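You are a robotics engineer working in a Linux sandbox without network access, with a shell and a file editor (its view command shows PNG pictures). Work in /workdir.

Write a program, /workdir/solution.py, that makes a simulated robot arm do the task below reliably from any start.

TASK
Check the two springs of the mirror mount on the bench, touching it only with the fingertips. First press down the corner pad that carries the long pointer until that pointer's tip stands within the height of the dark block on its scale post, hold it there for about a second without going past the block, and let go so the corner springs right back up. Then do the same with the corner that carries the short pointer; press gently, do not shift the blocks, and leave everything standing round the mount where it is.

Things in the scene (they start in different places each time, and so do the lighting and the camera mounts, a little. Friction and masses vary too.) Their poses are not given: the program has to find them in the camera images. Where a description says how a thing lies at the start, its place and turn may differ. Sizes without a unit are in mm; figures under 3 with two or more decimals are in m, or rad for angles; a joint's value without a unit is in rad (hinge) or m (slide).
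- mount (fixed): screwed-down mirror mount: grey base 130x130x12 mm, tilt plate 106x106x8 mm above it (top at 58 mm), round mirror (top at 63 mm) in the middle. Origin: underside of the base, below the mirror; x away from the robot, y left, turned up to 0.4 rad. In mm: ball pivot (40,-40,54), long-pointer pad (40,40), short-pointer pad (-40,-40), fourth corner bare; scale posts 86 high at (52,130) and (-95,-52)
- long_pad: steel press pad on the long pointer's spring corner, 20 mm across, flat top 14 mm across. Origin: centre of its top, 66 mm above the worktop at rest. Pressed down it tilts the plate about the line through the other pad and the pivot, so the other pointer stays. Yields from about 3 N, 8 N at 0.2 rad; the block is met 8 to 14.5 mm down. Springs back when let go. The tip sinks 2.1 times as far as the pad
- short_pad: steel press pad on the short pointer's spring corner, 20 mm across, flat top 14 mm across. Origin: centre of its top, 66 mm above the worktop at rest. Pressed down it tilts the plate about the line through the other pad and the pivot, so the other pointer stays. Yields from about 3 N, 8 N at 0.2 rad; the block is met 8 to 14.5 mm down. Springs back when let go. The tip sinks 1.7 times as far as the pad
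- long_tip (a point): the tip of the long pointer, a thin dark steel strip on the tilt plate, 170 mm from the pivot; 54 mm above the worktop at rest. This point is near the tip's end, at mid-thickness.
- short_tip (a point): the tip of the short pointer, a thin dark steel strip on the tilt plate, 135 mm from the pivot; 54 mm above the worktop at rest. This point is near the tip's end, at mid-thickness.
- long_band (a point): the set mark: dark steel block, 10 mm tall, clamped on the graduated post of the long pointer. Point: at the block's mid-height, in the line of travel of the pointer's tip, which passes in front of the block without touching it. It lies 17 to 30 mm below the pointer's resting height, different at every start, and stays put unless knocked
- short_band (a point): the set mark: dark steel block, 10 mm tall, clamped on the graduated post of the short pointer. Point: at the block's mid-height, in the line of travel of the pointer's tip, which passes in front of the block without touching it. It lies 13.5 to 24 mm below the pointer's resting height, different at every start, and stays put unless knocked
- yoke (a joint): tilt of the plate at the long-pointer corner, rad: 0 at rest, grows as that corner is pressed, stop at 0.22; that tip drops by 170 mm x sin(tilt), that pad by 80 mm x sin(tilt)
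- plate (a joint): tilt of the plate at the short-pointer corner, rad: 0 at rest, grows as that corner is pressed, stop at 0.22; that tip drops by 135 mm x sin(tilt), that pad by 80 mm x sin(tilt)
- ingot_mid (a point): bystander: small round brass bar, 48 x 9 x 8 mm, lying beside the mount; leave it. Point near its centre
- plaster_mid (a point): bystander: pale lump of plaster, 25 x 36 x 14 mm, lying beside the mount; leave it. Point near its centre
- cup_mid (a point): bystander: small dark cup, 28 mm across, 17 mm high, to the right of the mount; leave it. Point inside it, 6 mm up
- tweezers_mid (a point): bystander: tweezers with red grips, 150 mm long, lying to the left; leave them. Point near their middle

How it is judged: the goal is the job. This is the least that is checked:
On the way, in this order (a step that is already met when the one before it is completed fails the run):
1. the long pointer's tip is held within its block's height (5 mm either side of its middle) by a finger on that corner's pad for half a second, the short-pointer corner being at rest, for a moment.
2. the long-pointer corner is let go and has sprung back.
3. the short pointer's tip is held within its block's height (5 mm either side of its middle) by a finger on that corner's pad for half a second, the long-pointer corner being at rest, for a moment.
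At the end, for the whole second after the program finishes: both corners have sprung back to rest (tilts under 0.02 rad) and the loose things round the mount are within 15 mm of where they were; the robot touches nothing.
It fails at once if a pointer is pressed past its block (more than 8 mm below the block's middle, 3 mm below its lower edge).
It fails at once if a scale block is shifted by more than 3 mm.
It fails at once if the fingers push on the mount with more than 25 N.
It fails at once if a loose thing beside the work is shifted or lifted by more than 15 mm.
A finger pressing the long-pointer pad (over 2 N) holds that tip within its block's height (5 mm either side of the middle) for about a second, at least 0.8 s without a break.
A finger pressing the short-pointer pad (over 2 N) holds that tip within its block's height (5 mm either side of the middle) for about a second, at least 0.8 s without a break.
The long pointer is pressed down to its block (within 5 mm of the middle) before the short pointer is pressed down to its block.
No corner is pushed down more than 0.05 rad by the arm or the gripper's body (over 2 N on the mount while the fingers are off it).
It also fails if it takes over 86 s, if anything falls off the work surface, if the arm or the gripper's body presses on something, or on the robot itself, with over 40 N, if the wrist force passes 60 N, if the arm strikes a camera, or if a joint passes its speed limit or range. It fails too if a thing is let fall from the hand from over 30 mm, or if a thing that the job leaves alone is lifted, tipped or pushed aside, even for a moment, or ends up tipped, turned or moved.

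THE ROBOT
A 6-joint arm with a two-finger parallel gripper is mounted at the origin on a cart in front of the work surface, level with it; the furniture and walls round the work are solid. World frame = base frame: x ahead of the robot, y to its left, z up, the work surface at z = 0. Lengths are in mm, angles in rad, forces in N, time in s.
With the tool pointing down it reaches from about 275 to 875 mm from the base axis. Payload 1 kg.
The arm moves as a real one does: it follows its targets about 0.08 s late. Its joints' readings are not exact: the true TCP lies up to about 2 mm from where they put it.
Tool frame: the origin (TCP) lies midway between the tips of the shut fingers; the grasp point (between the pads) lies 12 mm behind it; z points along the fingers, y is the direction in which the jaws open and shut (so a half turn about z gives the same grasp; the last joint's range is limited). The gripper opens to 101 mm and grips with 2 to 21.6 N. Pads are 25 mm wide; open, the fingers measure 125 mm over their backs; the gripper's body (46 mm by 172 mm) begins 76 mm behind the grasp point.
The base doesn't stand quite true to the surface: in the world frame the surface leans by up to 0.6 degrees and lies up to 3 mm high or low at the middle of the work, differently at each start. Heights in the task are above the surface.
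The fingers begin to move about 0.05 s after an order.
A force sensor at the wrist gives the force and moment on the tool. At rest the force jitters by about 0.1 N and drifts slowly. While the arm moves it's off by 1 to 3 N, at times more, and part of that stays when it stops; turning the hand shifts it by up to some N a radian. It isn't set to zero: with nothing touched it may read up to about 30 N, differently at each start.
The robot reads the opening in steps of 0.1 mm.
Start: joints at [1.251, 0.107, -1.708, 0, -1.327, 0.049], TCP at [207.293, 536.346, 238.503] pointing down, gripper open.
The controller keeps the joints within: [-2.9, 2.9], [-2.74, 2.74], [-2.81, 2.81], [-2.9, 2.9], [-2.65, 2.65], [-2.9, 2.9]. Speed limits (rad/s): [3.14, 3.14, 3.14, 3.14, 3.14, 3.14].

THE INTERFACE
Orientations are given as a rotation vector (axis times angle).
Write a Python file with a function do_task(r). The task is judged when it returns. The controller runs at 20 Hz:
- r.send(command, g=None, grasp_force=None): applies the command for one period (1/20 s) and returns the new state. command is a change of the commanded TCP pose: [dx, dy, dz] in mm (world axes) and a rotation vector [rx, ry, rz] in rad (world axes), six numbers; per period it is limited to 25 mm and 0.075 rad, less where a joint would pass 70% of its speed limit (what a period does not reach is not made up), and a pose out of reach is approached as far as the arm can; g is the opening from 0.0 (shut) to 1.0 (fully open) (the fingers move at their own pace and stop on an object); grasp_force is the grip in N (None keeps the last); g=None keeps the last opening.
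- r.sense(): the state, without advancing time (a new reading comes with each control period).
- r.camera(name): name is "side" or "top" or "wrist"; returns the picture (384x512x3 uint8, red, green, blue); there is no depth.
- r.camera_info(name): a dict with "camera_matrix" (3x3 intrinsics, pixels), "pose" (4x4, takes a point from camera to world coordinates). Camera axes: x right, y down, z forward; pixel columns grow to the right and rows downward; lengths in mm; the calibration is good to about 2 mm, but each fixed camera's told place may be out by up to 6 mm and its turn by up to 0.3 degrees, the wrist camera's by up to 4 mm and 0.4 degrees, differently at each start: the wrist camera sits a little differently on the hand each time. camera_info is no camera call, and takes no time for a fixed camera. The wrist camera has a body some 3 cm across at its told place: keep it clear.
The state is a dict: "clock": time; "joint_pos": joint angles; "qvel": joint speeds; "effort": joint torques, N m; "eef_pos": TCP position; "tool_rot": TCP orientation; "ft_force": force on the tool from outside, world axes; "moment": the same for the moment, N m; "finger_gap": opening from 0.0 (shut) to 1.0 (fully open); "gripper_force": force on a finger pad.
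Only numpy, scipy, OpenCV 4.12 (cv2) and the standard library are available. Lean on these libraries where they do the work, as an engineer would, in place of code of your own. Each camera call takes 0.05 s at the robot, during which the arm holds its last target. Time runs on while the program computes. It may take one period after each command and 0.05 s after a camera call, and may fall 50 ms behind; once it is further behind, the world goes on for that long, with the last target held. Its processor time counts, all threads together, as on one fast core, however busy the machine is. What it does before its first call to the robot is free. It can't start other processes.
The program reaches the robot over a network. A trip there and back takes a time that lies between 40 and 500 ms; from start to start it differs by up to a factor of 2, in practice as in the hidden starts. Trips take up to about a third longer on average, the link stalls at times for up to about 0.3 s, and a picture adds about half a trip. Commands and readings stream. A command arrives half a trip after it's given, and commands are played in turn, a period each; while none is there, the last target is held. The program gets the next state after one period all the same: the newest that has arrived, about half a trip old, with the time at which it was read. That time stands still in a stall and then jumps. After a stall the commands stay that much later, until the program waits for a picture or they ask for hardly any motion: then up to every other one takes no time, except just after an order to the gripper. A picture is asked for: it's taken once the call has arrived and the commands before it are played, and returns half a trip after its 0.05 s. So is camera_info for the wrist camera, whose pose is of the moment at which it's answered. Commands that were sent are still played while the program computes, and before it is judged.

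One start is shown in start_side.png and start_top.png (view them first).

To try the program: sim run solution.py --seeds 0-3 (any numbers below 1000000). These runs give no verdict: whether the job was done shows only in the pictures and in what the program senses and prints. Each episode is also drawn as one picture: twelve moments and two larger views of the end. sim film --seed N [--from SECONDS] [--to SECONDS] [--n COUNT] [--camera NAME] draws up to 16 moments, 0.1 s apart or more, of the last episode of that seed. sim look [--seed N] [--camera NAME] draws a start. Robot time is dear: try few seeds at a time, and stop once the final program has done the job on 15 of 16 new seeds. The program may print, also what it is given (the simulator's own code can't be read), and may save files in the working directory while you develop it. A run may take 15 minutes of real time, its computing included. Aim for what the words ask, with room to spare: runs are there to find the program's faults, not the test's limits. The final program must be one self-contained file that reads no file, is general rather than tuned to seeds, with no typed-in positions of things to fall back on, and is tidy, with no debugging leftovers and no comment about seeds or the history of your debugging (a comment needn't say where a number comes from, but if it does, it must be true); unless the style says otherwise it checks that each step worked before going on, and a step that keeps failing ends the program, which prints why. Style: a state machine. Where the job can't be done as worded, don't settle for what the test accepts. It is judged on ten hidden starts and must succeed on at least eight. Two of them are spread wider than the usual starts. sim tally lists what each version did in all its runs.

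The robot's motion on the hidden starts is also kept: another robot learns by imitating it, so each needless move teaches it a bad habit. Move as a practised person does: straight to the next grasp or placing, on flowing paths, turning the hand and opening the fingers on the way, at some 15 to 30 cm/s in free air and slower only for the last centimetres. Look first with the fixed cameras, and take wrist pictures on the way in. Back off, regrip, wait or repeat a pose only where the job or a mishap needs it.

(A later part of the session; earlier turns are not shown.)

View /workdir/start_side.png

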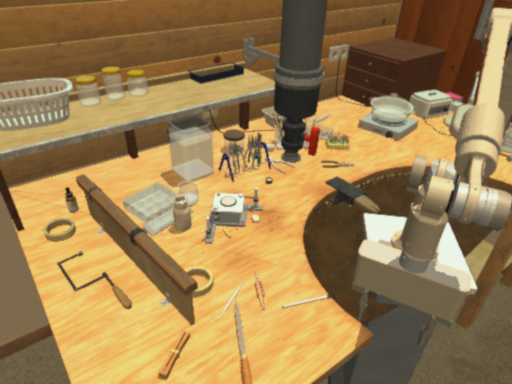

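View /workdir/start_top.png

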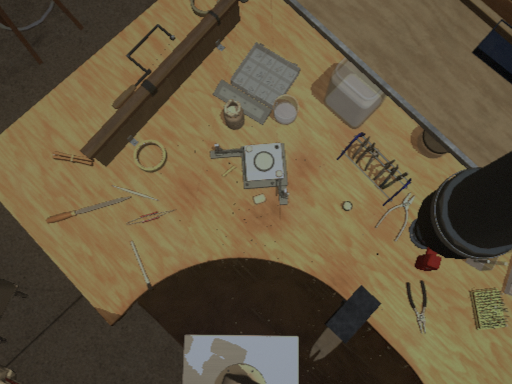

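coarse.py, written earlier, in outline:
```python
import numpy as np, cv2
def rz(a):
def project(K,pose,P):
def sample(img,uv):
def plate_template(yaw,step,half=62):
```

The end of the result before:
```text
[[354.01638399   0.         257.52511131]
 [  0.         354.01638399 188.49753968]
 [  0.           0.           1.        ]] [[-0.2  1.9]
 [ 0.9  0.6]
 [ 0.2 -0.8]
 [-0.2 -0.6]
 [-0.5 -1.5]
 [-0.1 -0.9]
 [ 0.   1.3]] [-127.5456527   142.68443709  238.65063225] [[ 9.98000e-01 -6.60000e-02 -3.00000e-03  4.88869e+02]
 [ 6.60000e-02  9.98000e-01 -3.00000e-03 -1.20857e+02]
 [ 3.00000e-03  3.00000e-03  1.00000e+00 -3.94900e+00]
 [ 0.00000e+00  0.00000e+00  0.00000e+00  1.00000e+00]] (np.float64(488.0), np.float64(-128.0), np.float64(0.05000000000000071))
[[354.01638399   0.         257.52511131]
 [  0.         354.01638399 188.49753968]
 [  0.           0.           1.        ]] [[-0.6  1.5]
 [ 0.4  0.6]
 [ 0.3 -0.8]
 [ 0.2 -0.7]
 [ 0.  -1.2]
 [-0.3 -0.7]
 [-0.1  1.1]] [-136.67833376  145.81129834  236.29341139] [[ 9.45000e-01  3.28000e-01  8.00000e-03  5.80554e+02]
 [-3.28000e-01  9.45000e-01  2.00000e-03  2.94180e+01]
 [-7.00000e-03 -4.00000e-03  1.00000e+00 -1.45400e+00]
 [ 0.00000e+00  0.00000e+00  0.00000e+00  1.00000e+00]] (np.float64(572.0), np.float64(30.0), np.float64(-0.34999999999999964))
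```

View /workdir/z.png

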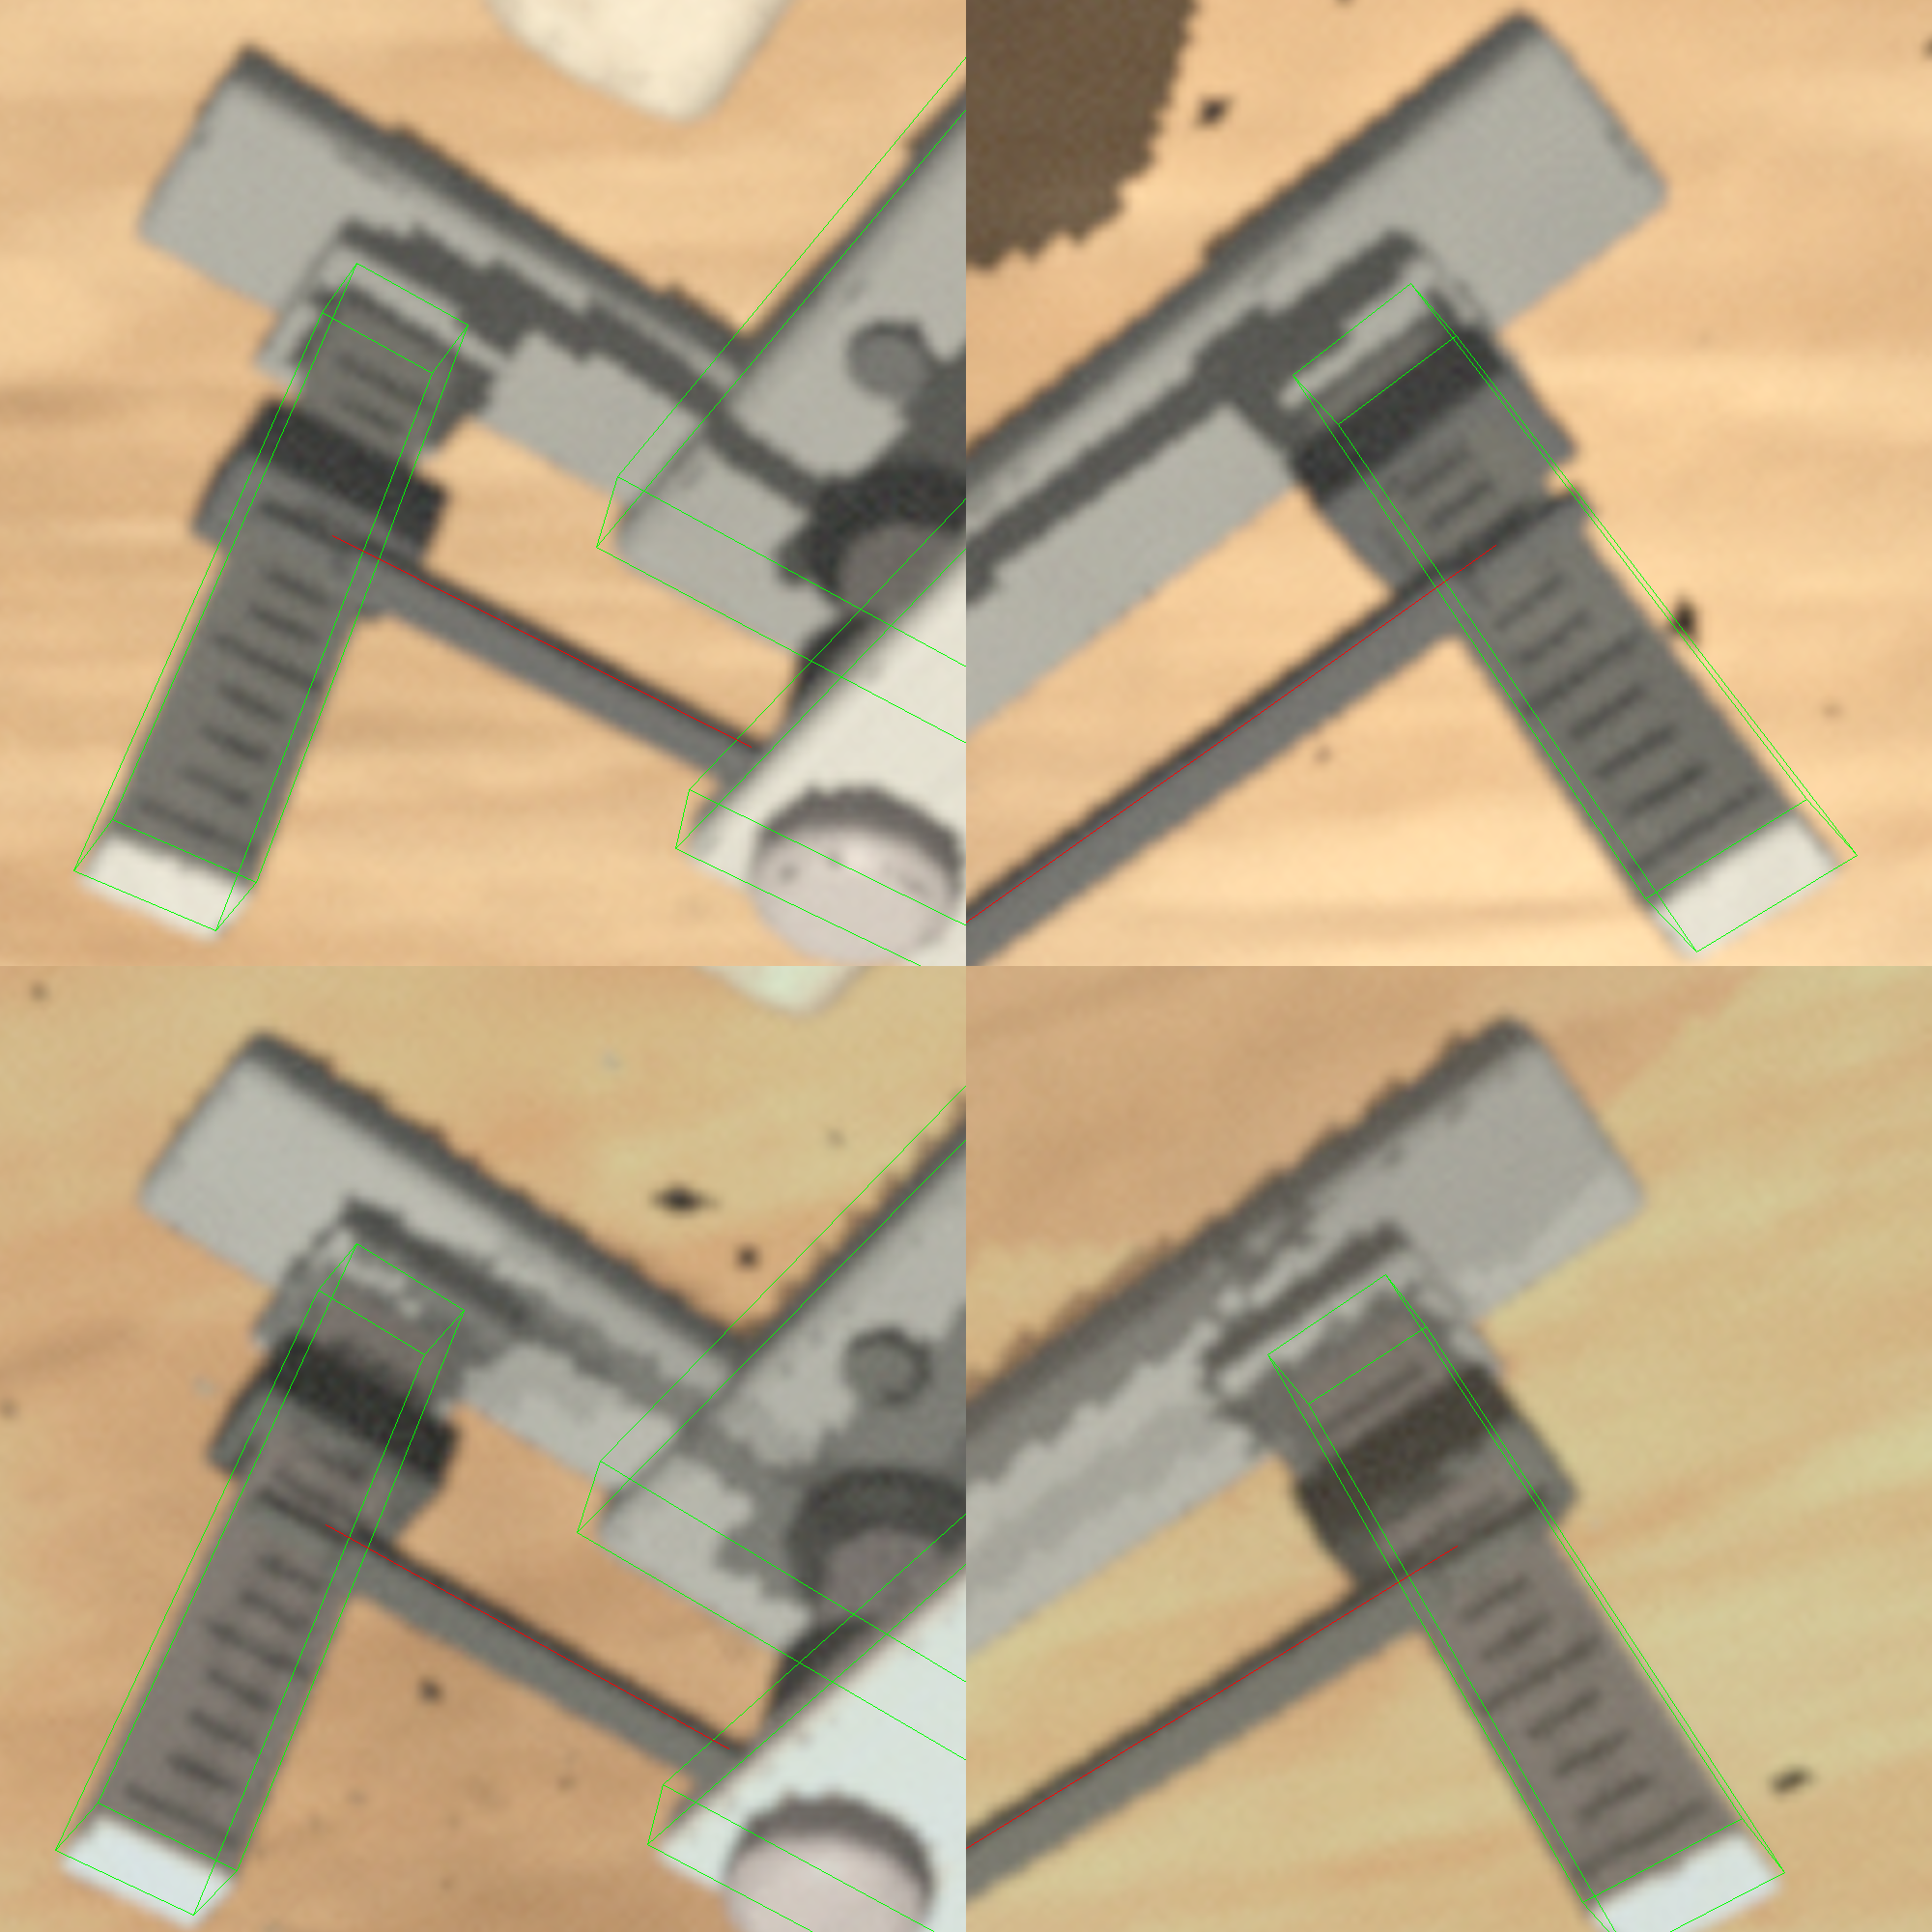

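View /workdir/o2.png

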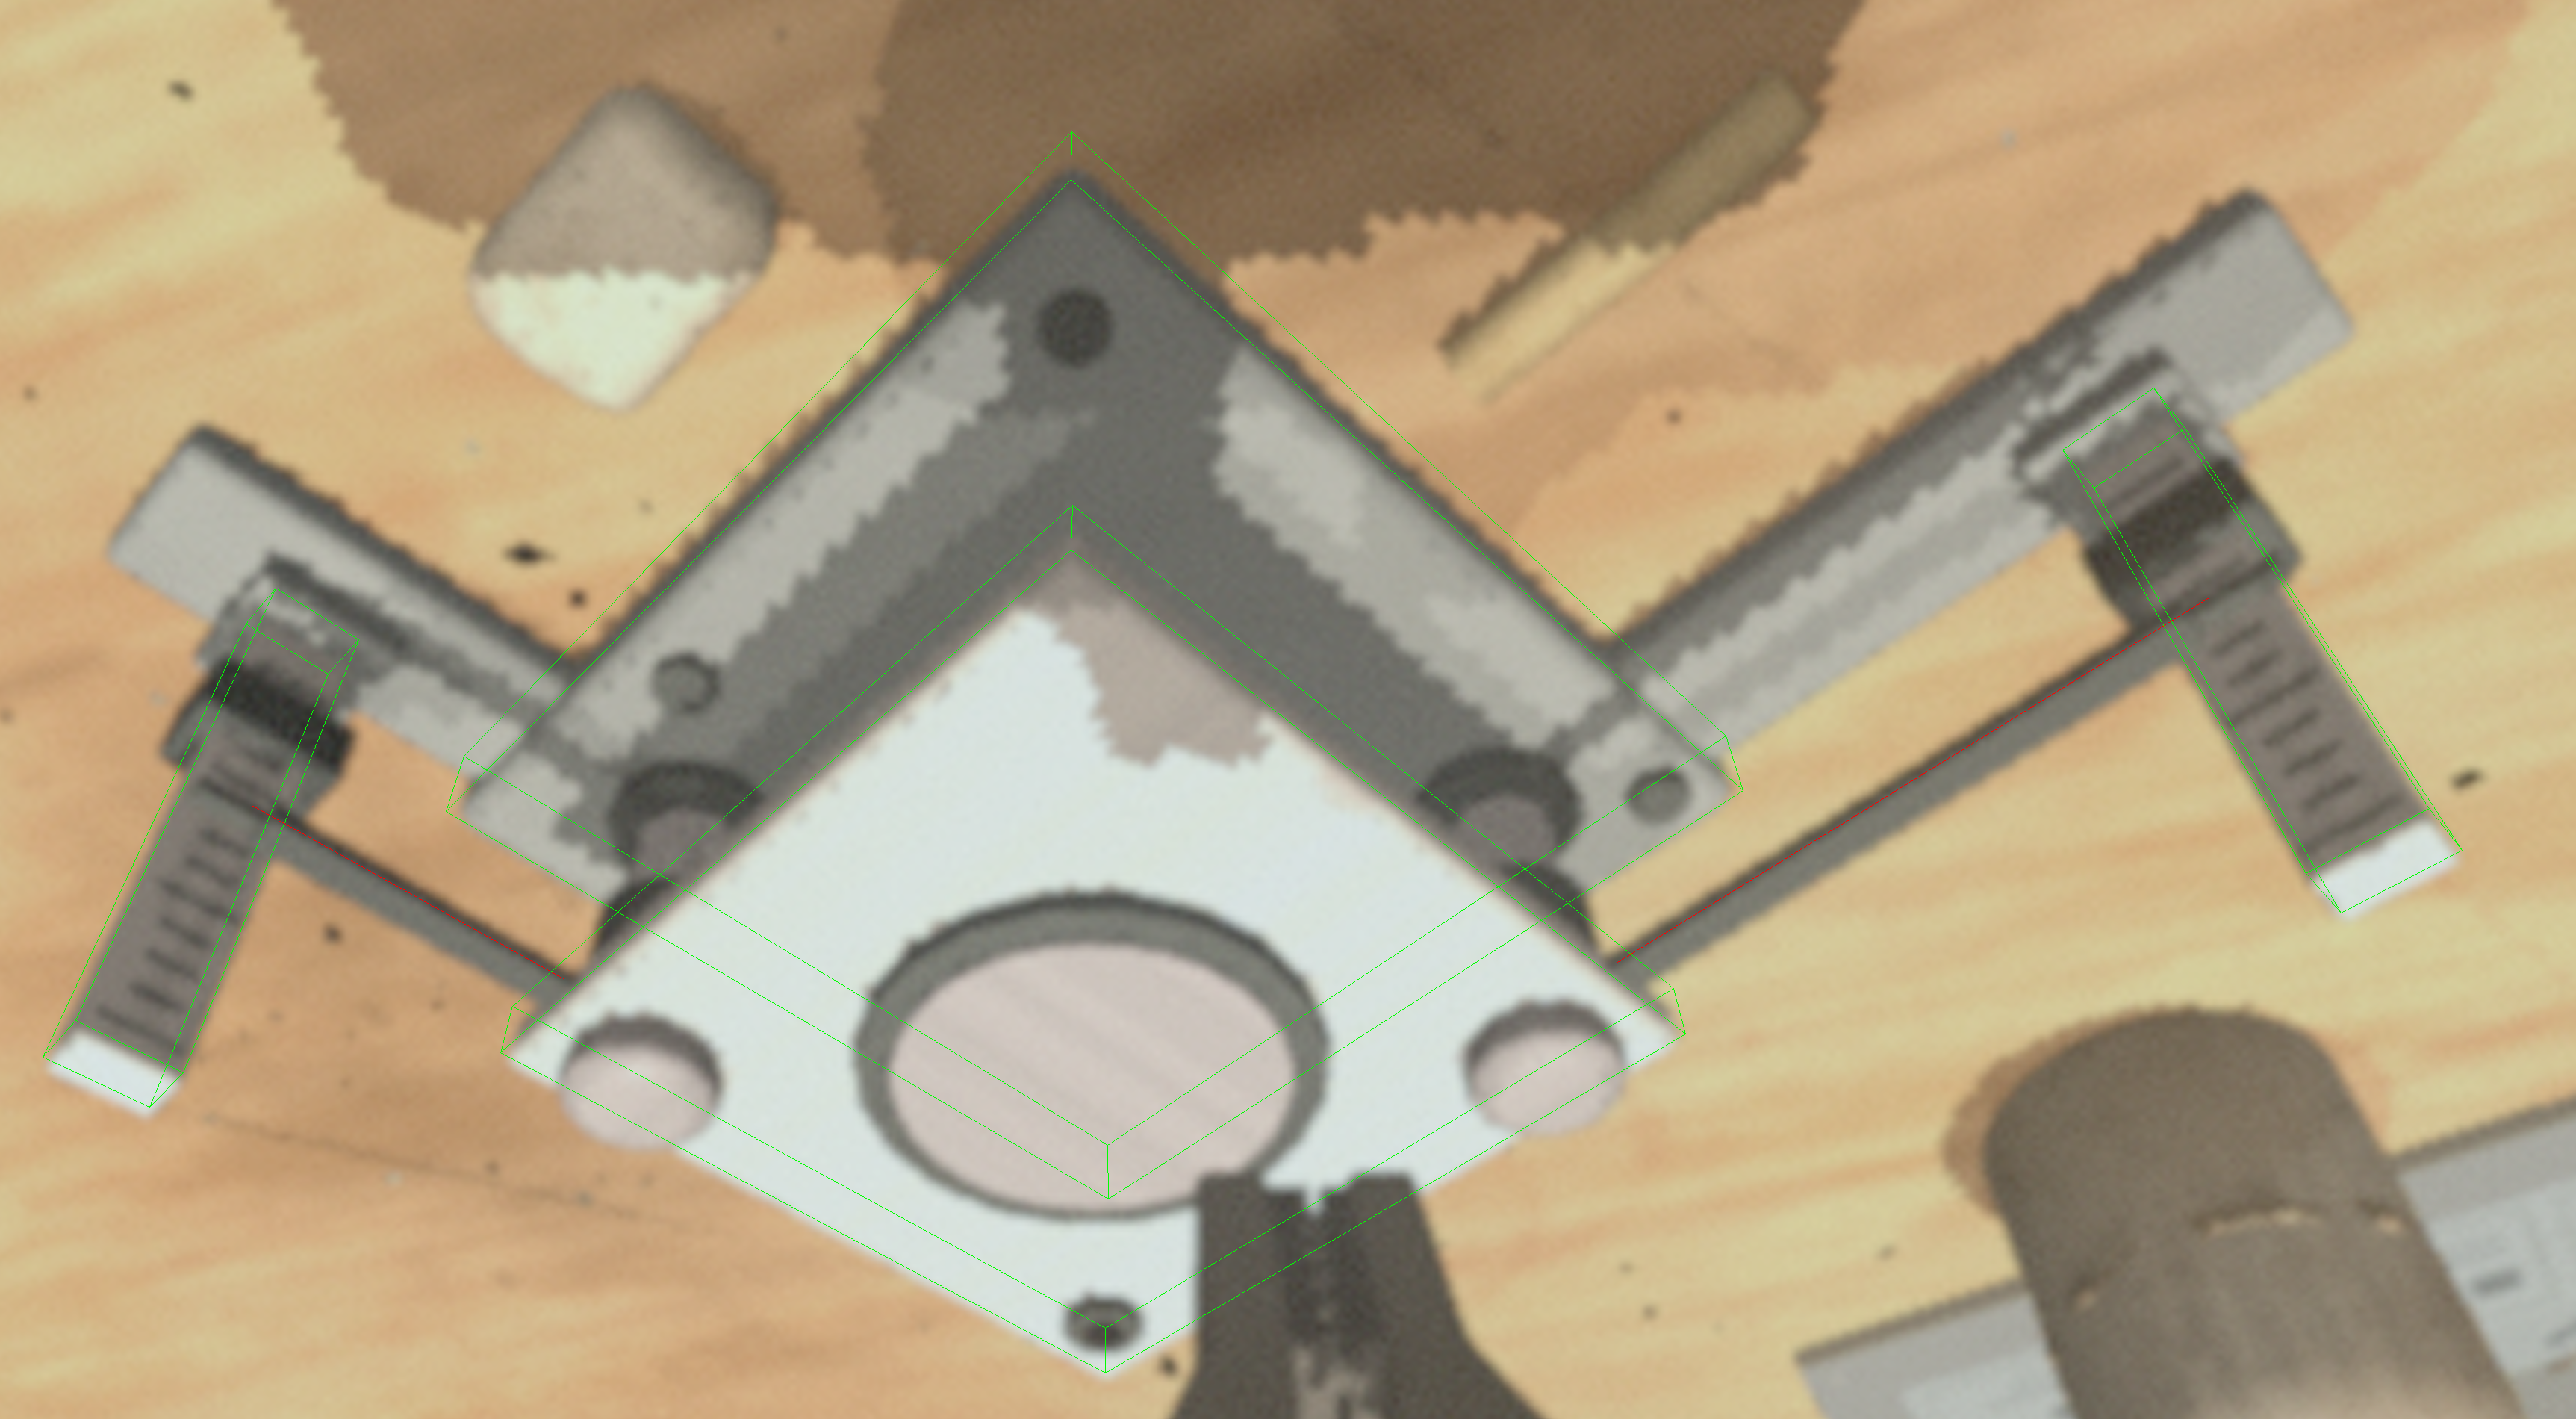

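```bash
cd /workdir; cat > ba.py <<'E'
import pickle,glob,cv2,numpy as np,itertools
from scipy.optimize import least_squares
from scipy.spatial.transform import Rotation as Rot
from coarse import *
np.set_printoptions(precision=2,suppress=True,linewidth=150)
D=dict(ph=52.3,pz=58,mr=24.5,mz=63,rr=28,rz=62,pw=5.7,pd=3.6,ptz=86,sw=3,st=1.5,bh=64.5,bz=12,b0=0,a0=25,a1=51,az=7,al=158,asl=123,dr=5.3,dz=59,po=52)
def boxes(d):
    B=[((-d['ph'],-d['ph'],50),(d['ph'],d['ph'],d['pz']),'top'),
       ((-d['bh'],-d['bh'],d['b0']),(d['bh'],d['bh'],d['bz']),'sil'),
       ((d['po']-d['pd'],130-d['pw'],40),(d['po']+d['pd'],130+d['pw'],d['ptz']),'post'),
       ((-95-d['pw'],-d['po']-d['pd'],40),(-95+d['pw'],-d['po']+d['pd'],d['ptz']),'post'),
       ((40-d['sw'],56,54-d['st']),(40+d['sw'],118,54+d['st']),'y'),
       ((-83,-40-d['sw'],54-d['st']),(-56,-40+d['sw'],54+d['st']),'x'),
       ((d['a0'],67,d['b0']),(d['a1'],d['al'],d['az']),'sil'),
       ((-d['asl'],-d['a1'],d['b0']),(-67,-d['a0'],d['az']),'sil')]
    return [(np.array(a,float),np.array(b,float),k) for a,b,k in B]
d0=dict(D)
def pts(d,eye):
    P=[];T=[];ID=[]
    for bi,((lo,hi,k),(lo0,hi0,_)) in enumerate(zip(boxes(d),boxes(d0))):
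        for ax in range(3):
            i,j=[a for a in range(3) if a!=ax]
            for si,sj in itertools.product((0,1),repeat=2):
                vis=lambda a,s: eye[a]>hi0[a] if s else eye[a]<lo0[a]
                n=int(vis(i,si))+int(vis(j,sj)); top=(j==2 and sj==1); bot=(j==2 and sj==0)
                ok={'top':top,'sil':n==1 and ax!=2,'post':top or (n==1 and ax==2),'x':n==1 and ax==0,'y':n==1 and ax==1}[k]
                if not ok: continue
                m=max(3,int((hi0[ax]-lo0[ax])/2.5)); u=np.linspace(.12,.88,m)
                if k=='post' and ax==2: u=np.linspace(.45,.93,m)
                p=np.zeros((m,3));p[:,ax]=lo[ax]+u*(hi[ax]-lo[ax]);p[:,i]=(lo,hi)[si][i];p[:,j]=(lo,hi)[sj][j]
                P.append(p);T.append(np.tile(np.eye(3)[ax],(m,1)));ID+=[f'{bi}:{ax}{si}{sj}']*m
    for nm,c,r,m in(('mir',(0,0,d['mz']),d['mr'],50),('dot',(40,-40,d['dz']),d['dr'],10)):
        a=np.arange(m)*2*np.pi/m
        P.append(np.c_[r*np.cos(a),r*np.sin(a),0*a]+c);T.append(np.c_[-np.sin(a),np.cos(a),0*a]);ID+=[nm]*m
    return np.vstack(P),np.vstack(T),np.array(ID)
HAND=np.array([(262,226),(316,226),(362,290),(368,342),(512,342),(512,384),(150,384),(160,342),(250,342),(250,285)],np.int32)
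mask=np.zeros((384,512),np.uint8);mask[5:-5,5:-5]=1;cv2.fillPoly(mask,[HAND],0)
def visible(P,eye,K,pose):
    ok=np.ones(len(P),bool); dirn=eye-P
    extra=[(np.array(a,float),np.array(b,float),0) for a,b in [((27,27,12),(53,53,56)),((-53,-53,12),(-27,-27,56)),((31,31,56),(49,49,66)),((-49,-49,56),(-31,-31,66)),((40,117,6),(62,143,46)),((-108,-62,6),(-82,-40,46))]]
    for lo,hi,_ in boxes(d0)+extra:
        a,b=(lo+1.2-P)/dirn,(hi-1.2-P)/dirn
        ok&=~(np.maximum(np.minimum(a,b).max(1),0)<np.maximum(a,b).min(1))
    uv=np.rint(project(K,pose,P)).astype(int)
    return ok&(mask[np.clip(uv[:,1],0,383),np.clip(uv[:,0],0,511)]>0)
def mv(pose,x):
    T=np.eye(4);T[:3,:3]=Rot.from_rotvec(x[3:]).as_matrix();T[:3,3]=x[:3];return T@pose
def search(im,uv,n,reach):
    s=np.arange(-reach-.5,reach+.51,.25)
    pr=sample(im,uv[:,None]+s[None,:,None]*n[:,None])
    g=np.linalg.norm(pr[:,4:]-pr[:,:-4],axis=2); s=s[2:-2]
    pk=(g[:,1:-1]>=g[:,2:])&(g[:,1:-1]>=g[:,:-2])
    k=(g[:,1:-1]*pk*np.exp(-.5*(s[1:-1]/reach)**2)).argmax(1)+1; r=np.arange(len(k))
    w=g[r[:,None],np.clip(k[:,None]+np.arange(-4,5),0,len(s)-1)]; w=np.maximum(w-.6*g[r,k][:,None],0)
    off=s[k]+.25*(w*np.arange(-4,5)).sum(1)/(w.sum(1)+1e-6)
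    return off,np.clip(g[r,k]/pr.mean((1,2))/.4,0,1)*pk[r,k-1]
V=[]
for f in sorted(glob.glob('d/look*'))+glob.glob('d/probe*'):
    m,o=pickle.load(open(f,'rb'))
    for im,c,s in (o[:1] if 'look' in f else o):
        M=np.eye(4);M[:3,:3]=rz(m[2]);M[:2,3]=m[:2]
        K=c['camera_matrix'];pose=np.linalg.inv(M)@c['pose'];im=cv2.GaussianBlur(im.astype(np.float32),(0,0),.5)
        L=np.log(im.mean(2)+10);gx,gy=[cv2.Sobel(cv2.GaussianBlur(L,(0,0),1),cv2.CV_32F,*a)/8 for a in((1,0),(0,1))]
        G=np.dstack([gx,gy]);best=(0,)
        P,T,ID=pts(d0,pose[:3,3]);ok=visible(P,pose[:3,3],K,pose);P,T=P[ok],T[ok]
        for a in np.arange(-.06,.061,.02):
          for z in(-4,0,4):
            p2=mv(pose,[0,0,z,0,0,a]);t=project(K,p2,P+T)-project(K,p2,P);n=t[:,::-1]*[1,-1];n/=np.linalg.norm(n,axis=1)[:,None]
            S=np.array([(x,y,0) for x in np.arange(-16,16.1,1) for y in np.arange(-16,16.1,1)])
            sc=np.minimum(abs((sample(G,project(K,p2,P[None]-S[:,None]))*n).sum(2)),.15).mean(1)
            if sc.max()>best[0]:best=(sc.max(),np.r_[S[sc.argmax()]+[0,0,z],0,0,a])
        print(best);V.append([im,K,mv(pose,best[1]),pose])
free=['ph','mr','pw','pd','sw','st','bh','bz','a0','a1','az','al','asl','dr','dz','pz']
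for it,reach in enumerate((4,4,3,3,2.5,2,2,2)):
    O=[]
    for im,K,pose,_ in V:
        P,T,ID=pts(D,pose[:3,3]);ok=visible(P,pose[:3,3],K,pose);uv=project(K,pose,P);t=project(K,pose,P+T)-uv;n=t[:,::-1]*[1,-1];n/=np.linalg.norm(n,axis=1)[:,None]
        off,w=search(im,uv,n,reach);O.append((uv+off[:,None]*n,n,w*ok,ID))
    nf=len(free)
    def res(x,raw=False):
        d=dict(D);d.update({k:D[k]+v for k,v in zip(free,x)});R=[]
        for i,((im,K,pose,_),(q,n,w,ID)) in enumerate(zip(V,O)):
            P,_,_=pts(d,pose[:3,3]);e=((project(K,mv(pose,x[nf+6*i:nf+6*i+6]*[1,1,1,.01,.01,.01]),P)-q)*n).sum(1);R.append(e if raw else e*w)
        return R if raw else np.concatenate(R+[x[:nf]*.3])
    x=least_squares(res,np.zeros(nf+6*len(V)),loss='cauchy',f_scale=.5 if it>2 else 1.5,max_nfev=6).x
    R=res(x,True)
    D.update({k:D[k]+v for k,v in zip(free,x)})
    for i,v in enumerate(V): v[2]=mv(v[2],x[nf+6*i:nf+6*i+6]*[1,1,1,.01,.01,.01])
    print({k:round(float(D[k]),2) for k in free},np.array([np.median(abs(e[o[2]>.3])) for e,o in zip(R,O)]))
for k in sorted(set(np.concatenate([o[3] for o in O]))):
    print(k,np.array([np.median(e[(o[3]==k)&(o[2]>.3)]) if ((o[3]==k)&(o[2]>.3)).sum()>2 else 9 for e,o in zip(R,O)]))
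for v in V: T=v[3]@np.linalg.inv(v[2]);print(T[:3,3],np.degrees(Rot.from_matrix(T[:3,:3]).as_rotvec()))
pickle.dump(V,open('V.pkl','wb'))
I=[]
for (im,K,pose,_),o in list(zip(V,O))[:4]+list(zip(V,O))[6:8]:
    b=cv2.resize(im[:,:,::-1].astype(np.uint8),None,fx=2,fy=2);P,_,_=pts(D,pose[:3,3])
    for p in (project(K,pose,P[o[2]>.3])*2+.5): cv2.circle(b,tuple(map(int,np.rint(p))),1,(0,255,0),-1)
    I.append(b[:650])
cv2.imwrite('z.png',np.vstack([np.hstack(I[k:k+2]) for k in(0,2,4)]))
E
time python3 ba.py
```

View /workdir/z.png

```text
(np.float64(0.0960138900624695), array([-2.  , -6.  ,  4.  ,  0.  ,  0.  , -0.02]))
(np.float64(0.09181907206732308), array([-5.  , 12.  ,  0.  ,  0.  ,  0.  , -0.02]))
(np.float64(0.1012605295053775), array([-9.  , -2.  ,  0.  ,  0.  ,  0.  , -0.02]))
(np.float64(0.08181264306169453), array([-2.  ,  4.  ,  0.  ,  0.  ,  0.  , -0.02]))
(np.float64(0.07077866867749102), array([ 0.  ,  1.  , -4.  ,  0.  ,  0.  , -0.02]))
(np.float64(0.08638182080270933), array([ 1.  ,  1.  , -4.  ,  0.  ,  0.  , -0.02]))
(np.float64(0.07428701044367941), array([ 0.,  0., -4.,  0.,  0.,  0.]))
(np.float64(0.06588277016678143), array([ 1., -1., -4.,  0.,  0.,  0.]))
(np.float64(0.07421636592193835), array([0., 1., 0., 0., 0., 0.]))
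(np.float64(0.07106725610669078), array([0., 3., 0., 0., 0., 0.]))
{'ph': 52.73, 'mr': 24.99, 'pw': 5.73, 'pd': 3.69, 'sw': 3.3, 'st': 0.56, 'bh': 64.93, 'bz': 10.05, 'a0': 24.6, 'a1': 49.98, 'az': 6.8, 'al': 157.69, 'asl': 121.02, 'dr': 5.99, 'dz': 59.0, 'pz': 56.68} [0.23 0.35 0.23 0.4  0.35 0.29 0.23 0.27 0.23 0.33]
{'ph': 52.76, 'mr': 25.02, 'pw': 5.72, 'pd': 3.73, 'sw': 3.2, 'st': 0.64, 'bh': 65.04, 'bz': 9.62, 'a0': 24.76, 'a1': 49.79, 'az': 6.22, 'al': 157.91, 'asl': 120.57, 'dr': 6.13, 'dz': 59.03, 'pz': 56.48} [0.22 0.36 0.25 0.41 0.4  0.31 0.18 0.27 0.24 0.31]
{'ph': 52.73, 'mr': 25.0, 'pw': 5.74, 'pd': 3.68, 'sw': 3.11, 'st': 0.75, 'bh': 64.97, 'bz': 9.83, 'a0': 24.82, 'a1': 49.86, 'az': 5.85, 'al': 157.83, 'asl': 120.56, 'dr': 6.14, 'dz': 59.07, 'pz': 56.56} [0.19 0.33 0.22 0.39 0.37 0.29 0.17 0.24 0.25 0.27]
{'ph': 52.75, 'mr': 25.01, 'pw': 5.79, 'pd': 3.54, 'sw': 3.02, 'st': 0.87, 'bh': 64.78, 'bz': 10.23, 'a0': 24.87, 'a1': 50.05, 'az': 5.72, 'al': 157.73, 'asl': 120.48, 'dr': 6.11, 'dz': 59.33, 'pz': 56.76} [0.16 0.26 0.2  0.36 0.34 0.19 0.14 0.21 0.2  0.26]
{'ph': 52.75, 'mr': 25.01, 'pw': 5.8, 'pd': 3.51, 'sw': 3.02, 'st': 0.87, 'bh': 64.73, 'bz': 10.4, 'a0': 24.86, 'a1': 50.07, 'az': 5.88, 'al': 157.63, 'asl': 120.49, 'dr': 6.11, 'dz': 59.4, 'pz': 56.81} [0.16 0.23 0.19 0.32 0.27 0.18 0.13 0.2  0.18 0.24]
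{'ph': 52.76, 'mr': 25.01, 'pw': 5.81, 'pd': 3.5, 'sw': 3.01, 'st': 0.89, 'bh': 64.68, 'bz': 10.53, 'a0': 24.83, 'a1': 50.02, 'az': 6.19, 'al': 157.55, 'asl': 120.26, 'dr': 6.13, 'dz': 59.48, 'pz': 56.86} [0.15 0.23 0.18 0.28 0.23 0.17 0.13 0.21 0.17 0.24]
{'ph': 52.75, 'mr': 25.01, 'pw': 5.8, 'pd': 3.49, 'sw': 3.02, 'st': 0.88, 'bh': 64.67, 'bz': 10.54, 'a0': 24.8, 'a1': 50.04, 'az': 6.24, 'al': 157.57, 'asl': 120.23, 'dr': 6.12, 'dz': 59.5, 'pz': 56.87} [0.14 0.23 0.19 0.3  0.24 0.17 0.14 0.21 0.17 0.24]
{'ph': 52.76, 'mr': 25.01, 'pw': 5.81, 'pd': 3.49, 'sw': 3.01, 'st': 0.89, 'bh': 64.66, 'bz': 10.58, 'a0': 24.79, 'a1': 50.01, 'az': 6.38, 'al': 157.55, 'asl': 120.18, 'dr': 6.13, 'dz': 59.5, 'pz': 56.87} [0.15 0.24 0.18 0.29 0.24 0.17 0.13 0.2  0.17 0.24]
0:001 [ 0.09  0.59  0.05 -0.3  -0.06 -0.18 -0.   -0.12  9.   -0.02]
0:011 [-0.03  0.26 -0.2  -0.46  9.    0.15  0.    0.42  0.23  0.53]
0:101 [-0.    0.08 -0.13 -0.72 -0.19 -0.06 -0.08 -0.16 -0.04  0.33]
0:111 [ 0.05  0.54  0.13 -0.18  9.    9.    0.05  0.05 -0.    0.18]
1:001 [ 9.    9.    9.    9.    9.    9.    9.    9.   -0.51  9.  ]
1:010 [ 0.47 -0.82  0.45  0.69  0.58  0.01 -0.15 -0.33  9.    9.  ]
1:011 [ 9.    9.    9.    9.    9.    9.    9.    9.   -0.07 -0.12]
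1:100 [ 0.21 -0.34 -0.06  0.1  -0.24  9.    9.    9.    0.01 -0.26]
1:101 [ 9.    9.    9.    9.    9.    0.07  0.11 -0.05  9.    9.  ]
1:111 [ 9.    0.37  9.   -0.47  9.    0.18 -0.01  9.    9.    9.  ]
2:001 [ 9.   -0.59 -0.76 -1.05  0.14  0.02 -0.2   0.12  9.    9.  ]
2:011 [ 1.39 -0.37  0.11 -0.42  9.    0.86  0.26  0.68  9.    9.  ]
2:101 [-0.86 -1.59 -1.03 -0.73  9.   -0.28 -1.16 -1.53  9.    9.  ]
2:111 [-0.11 -0.43  0.11  0.32  0.24  0.79 -0.05 -0.26  9.    9.  ]
2:200 [ 0.05 -0.03  0.15 -0.07 -0.18  9.    9.    9.    9.    9.  ]
2:201 [9.   9.   9.   9.   9.   0.17 0.15 0.12 9.   9.  ]
2:210 [ 9.    9.    9.    9.    9.   -1.46 -0.07 -0.14  9.    9.  ]
2:211 [-0.09  0.16 -0.25 -0.22  0.08  9.    9.    9.    9.    9.  ]
3:001 [ 0.17 -0.5   0.1   0.28 -0.16 -0.15  9.    9.   -0.06 -0.41]
3:011 [-0.75 -1.52 -1.15  9.   -1.28  9.    9.    9.    9.    9.  ]
3:101 [ 0.35 -0.08  0.03 -0.75  0.1   9.    9.    9.   -0.08  0.01]
3:111 [-0.27 -0.59 -0.18  0.28 -0.38  9.    9.    9.    0.3   1.09]
3:200 [-0.03  0.11  0.02  0.17  9.    9.    9.    9.    9.    9.  ]
3:201 [ 9.    9.    9.    9.   -0.01 -0.09  9.    9.    0.29  0.14]
3:210 [ 9.    9.    9.    9.   -0.33  0.14  9.    9.    9.   -0.05]
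3:211 [ 0.03 -0.19 -0.13 -0.1   9.    9.    9.    9.   -0.57  9.  ]
4:100 [ 0.1  -0.01  0.05  0.11  9.   -1.08  0.03  0.08  0.05  0.06]
4:111 [ 0.09  0.14  0.19  0.16  9.    0.4  -0.1   0.04  0.11 -0.05]
5:001 [ 0.14  0.02  0.21  0.33 -0.04 -0.14  0.01 -0.06 -0.24 -0.27]
5:010 [ 0.14 -0.17  0.06  0.31 -0.04  0.15  0.41  0.35  1.43  1.85]
6:000 [9.   9.   9.   9.   9.   9.   9.   9.   0.16 1.57]
6:001 [-0.09  0.82 -0.76  0.22  9.    1.67 -0.05  9.    9.    9.  ]
6:010 [ 9.   -0.31  9.    9.    0.03  9.    9.    9.    9.    9.  ]
6:011 [ 0.05  9.   -0.5  -0.76  9.    0.31  0.3   0.75  9.    9.  ]
6:100 [-0.61  9.    9.    9.    0.19  9.    9.    9.    9.    9.  ]
6:111 [ 9.    9.    9.    0.17  9.   -0.02 -0.06  9.    9.    9.  ]
7:001 [9.   9.   9.   9.   1.93 9.   9.   9.   0.83 9.  ]
7:010 [9.   0.13 0.05 9.   9.   9.   9.   9.   9.   9.  ]
7:100 [9 9 9 9 9 9 9 9 9 9]
7:101 [ 9.    9.    9.    9.    0.04 -0.32  0.14 -0.2  -0.43  0.46]
7:110 [9.   9.   9.   9.   9.   9.   0.76 1.48 9.   9.  ]
7:111 [-0.04 -0.55 -0.37  9.    1.96  9.    9.    9.    9.    9.  ]
dot [ 0.08  0.4   0.13 -0.08  9.    9.   -0.09  0.03  0.18 -0.11]
mir [-0.04 -0.05 -0.11  0.04  0.01  0.05 -0.    0.04 -0.02 -0.01]
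[ 2.2   5.72 -2.85] [-0.18 -0.55  0.87]
[  4.   -11.5    1.76] [0.18 0.58 0.88]
[ 9.23  1.42 -0.  ] [-0.6   0.04  0.88]
[ 2.78 -3.27  0.94] [ 0.23 -0.68  1.21]
[-0.44 -2.02  3.26] [-0.35  0.58  0.45]
[-0.82 -2.04  3.06] [-0.28  0.4   0.72]
[ 0.01 -1.2   2.99] [-0.1   0.52  0.59]
[-0.7   0.2   2.49] [0.05 0.31 0.65]
[-0.66 -1.65  1.97] [-0.05  0.45  0.59]
[-1.23 -2.58  2.33] [0.17 0.92 0.49]

real	1m25.442s
user	1m47.650s
sys	0m8.536s
```

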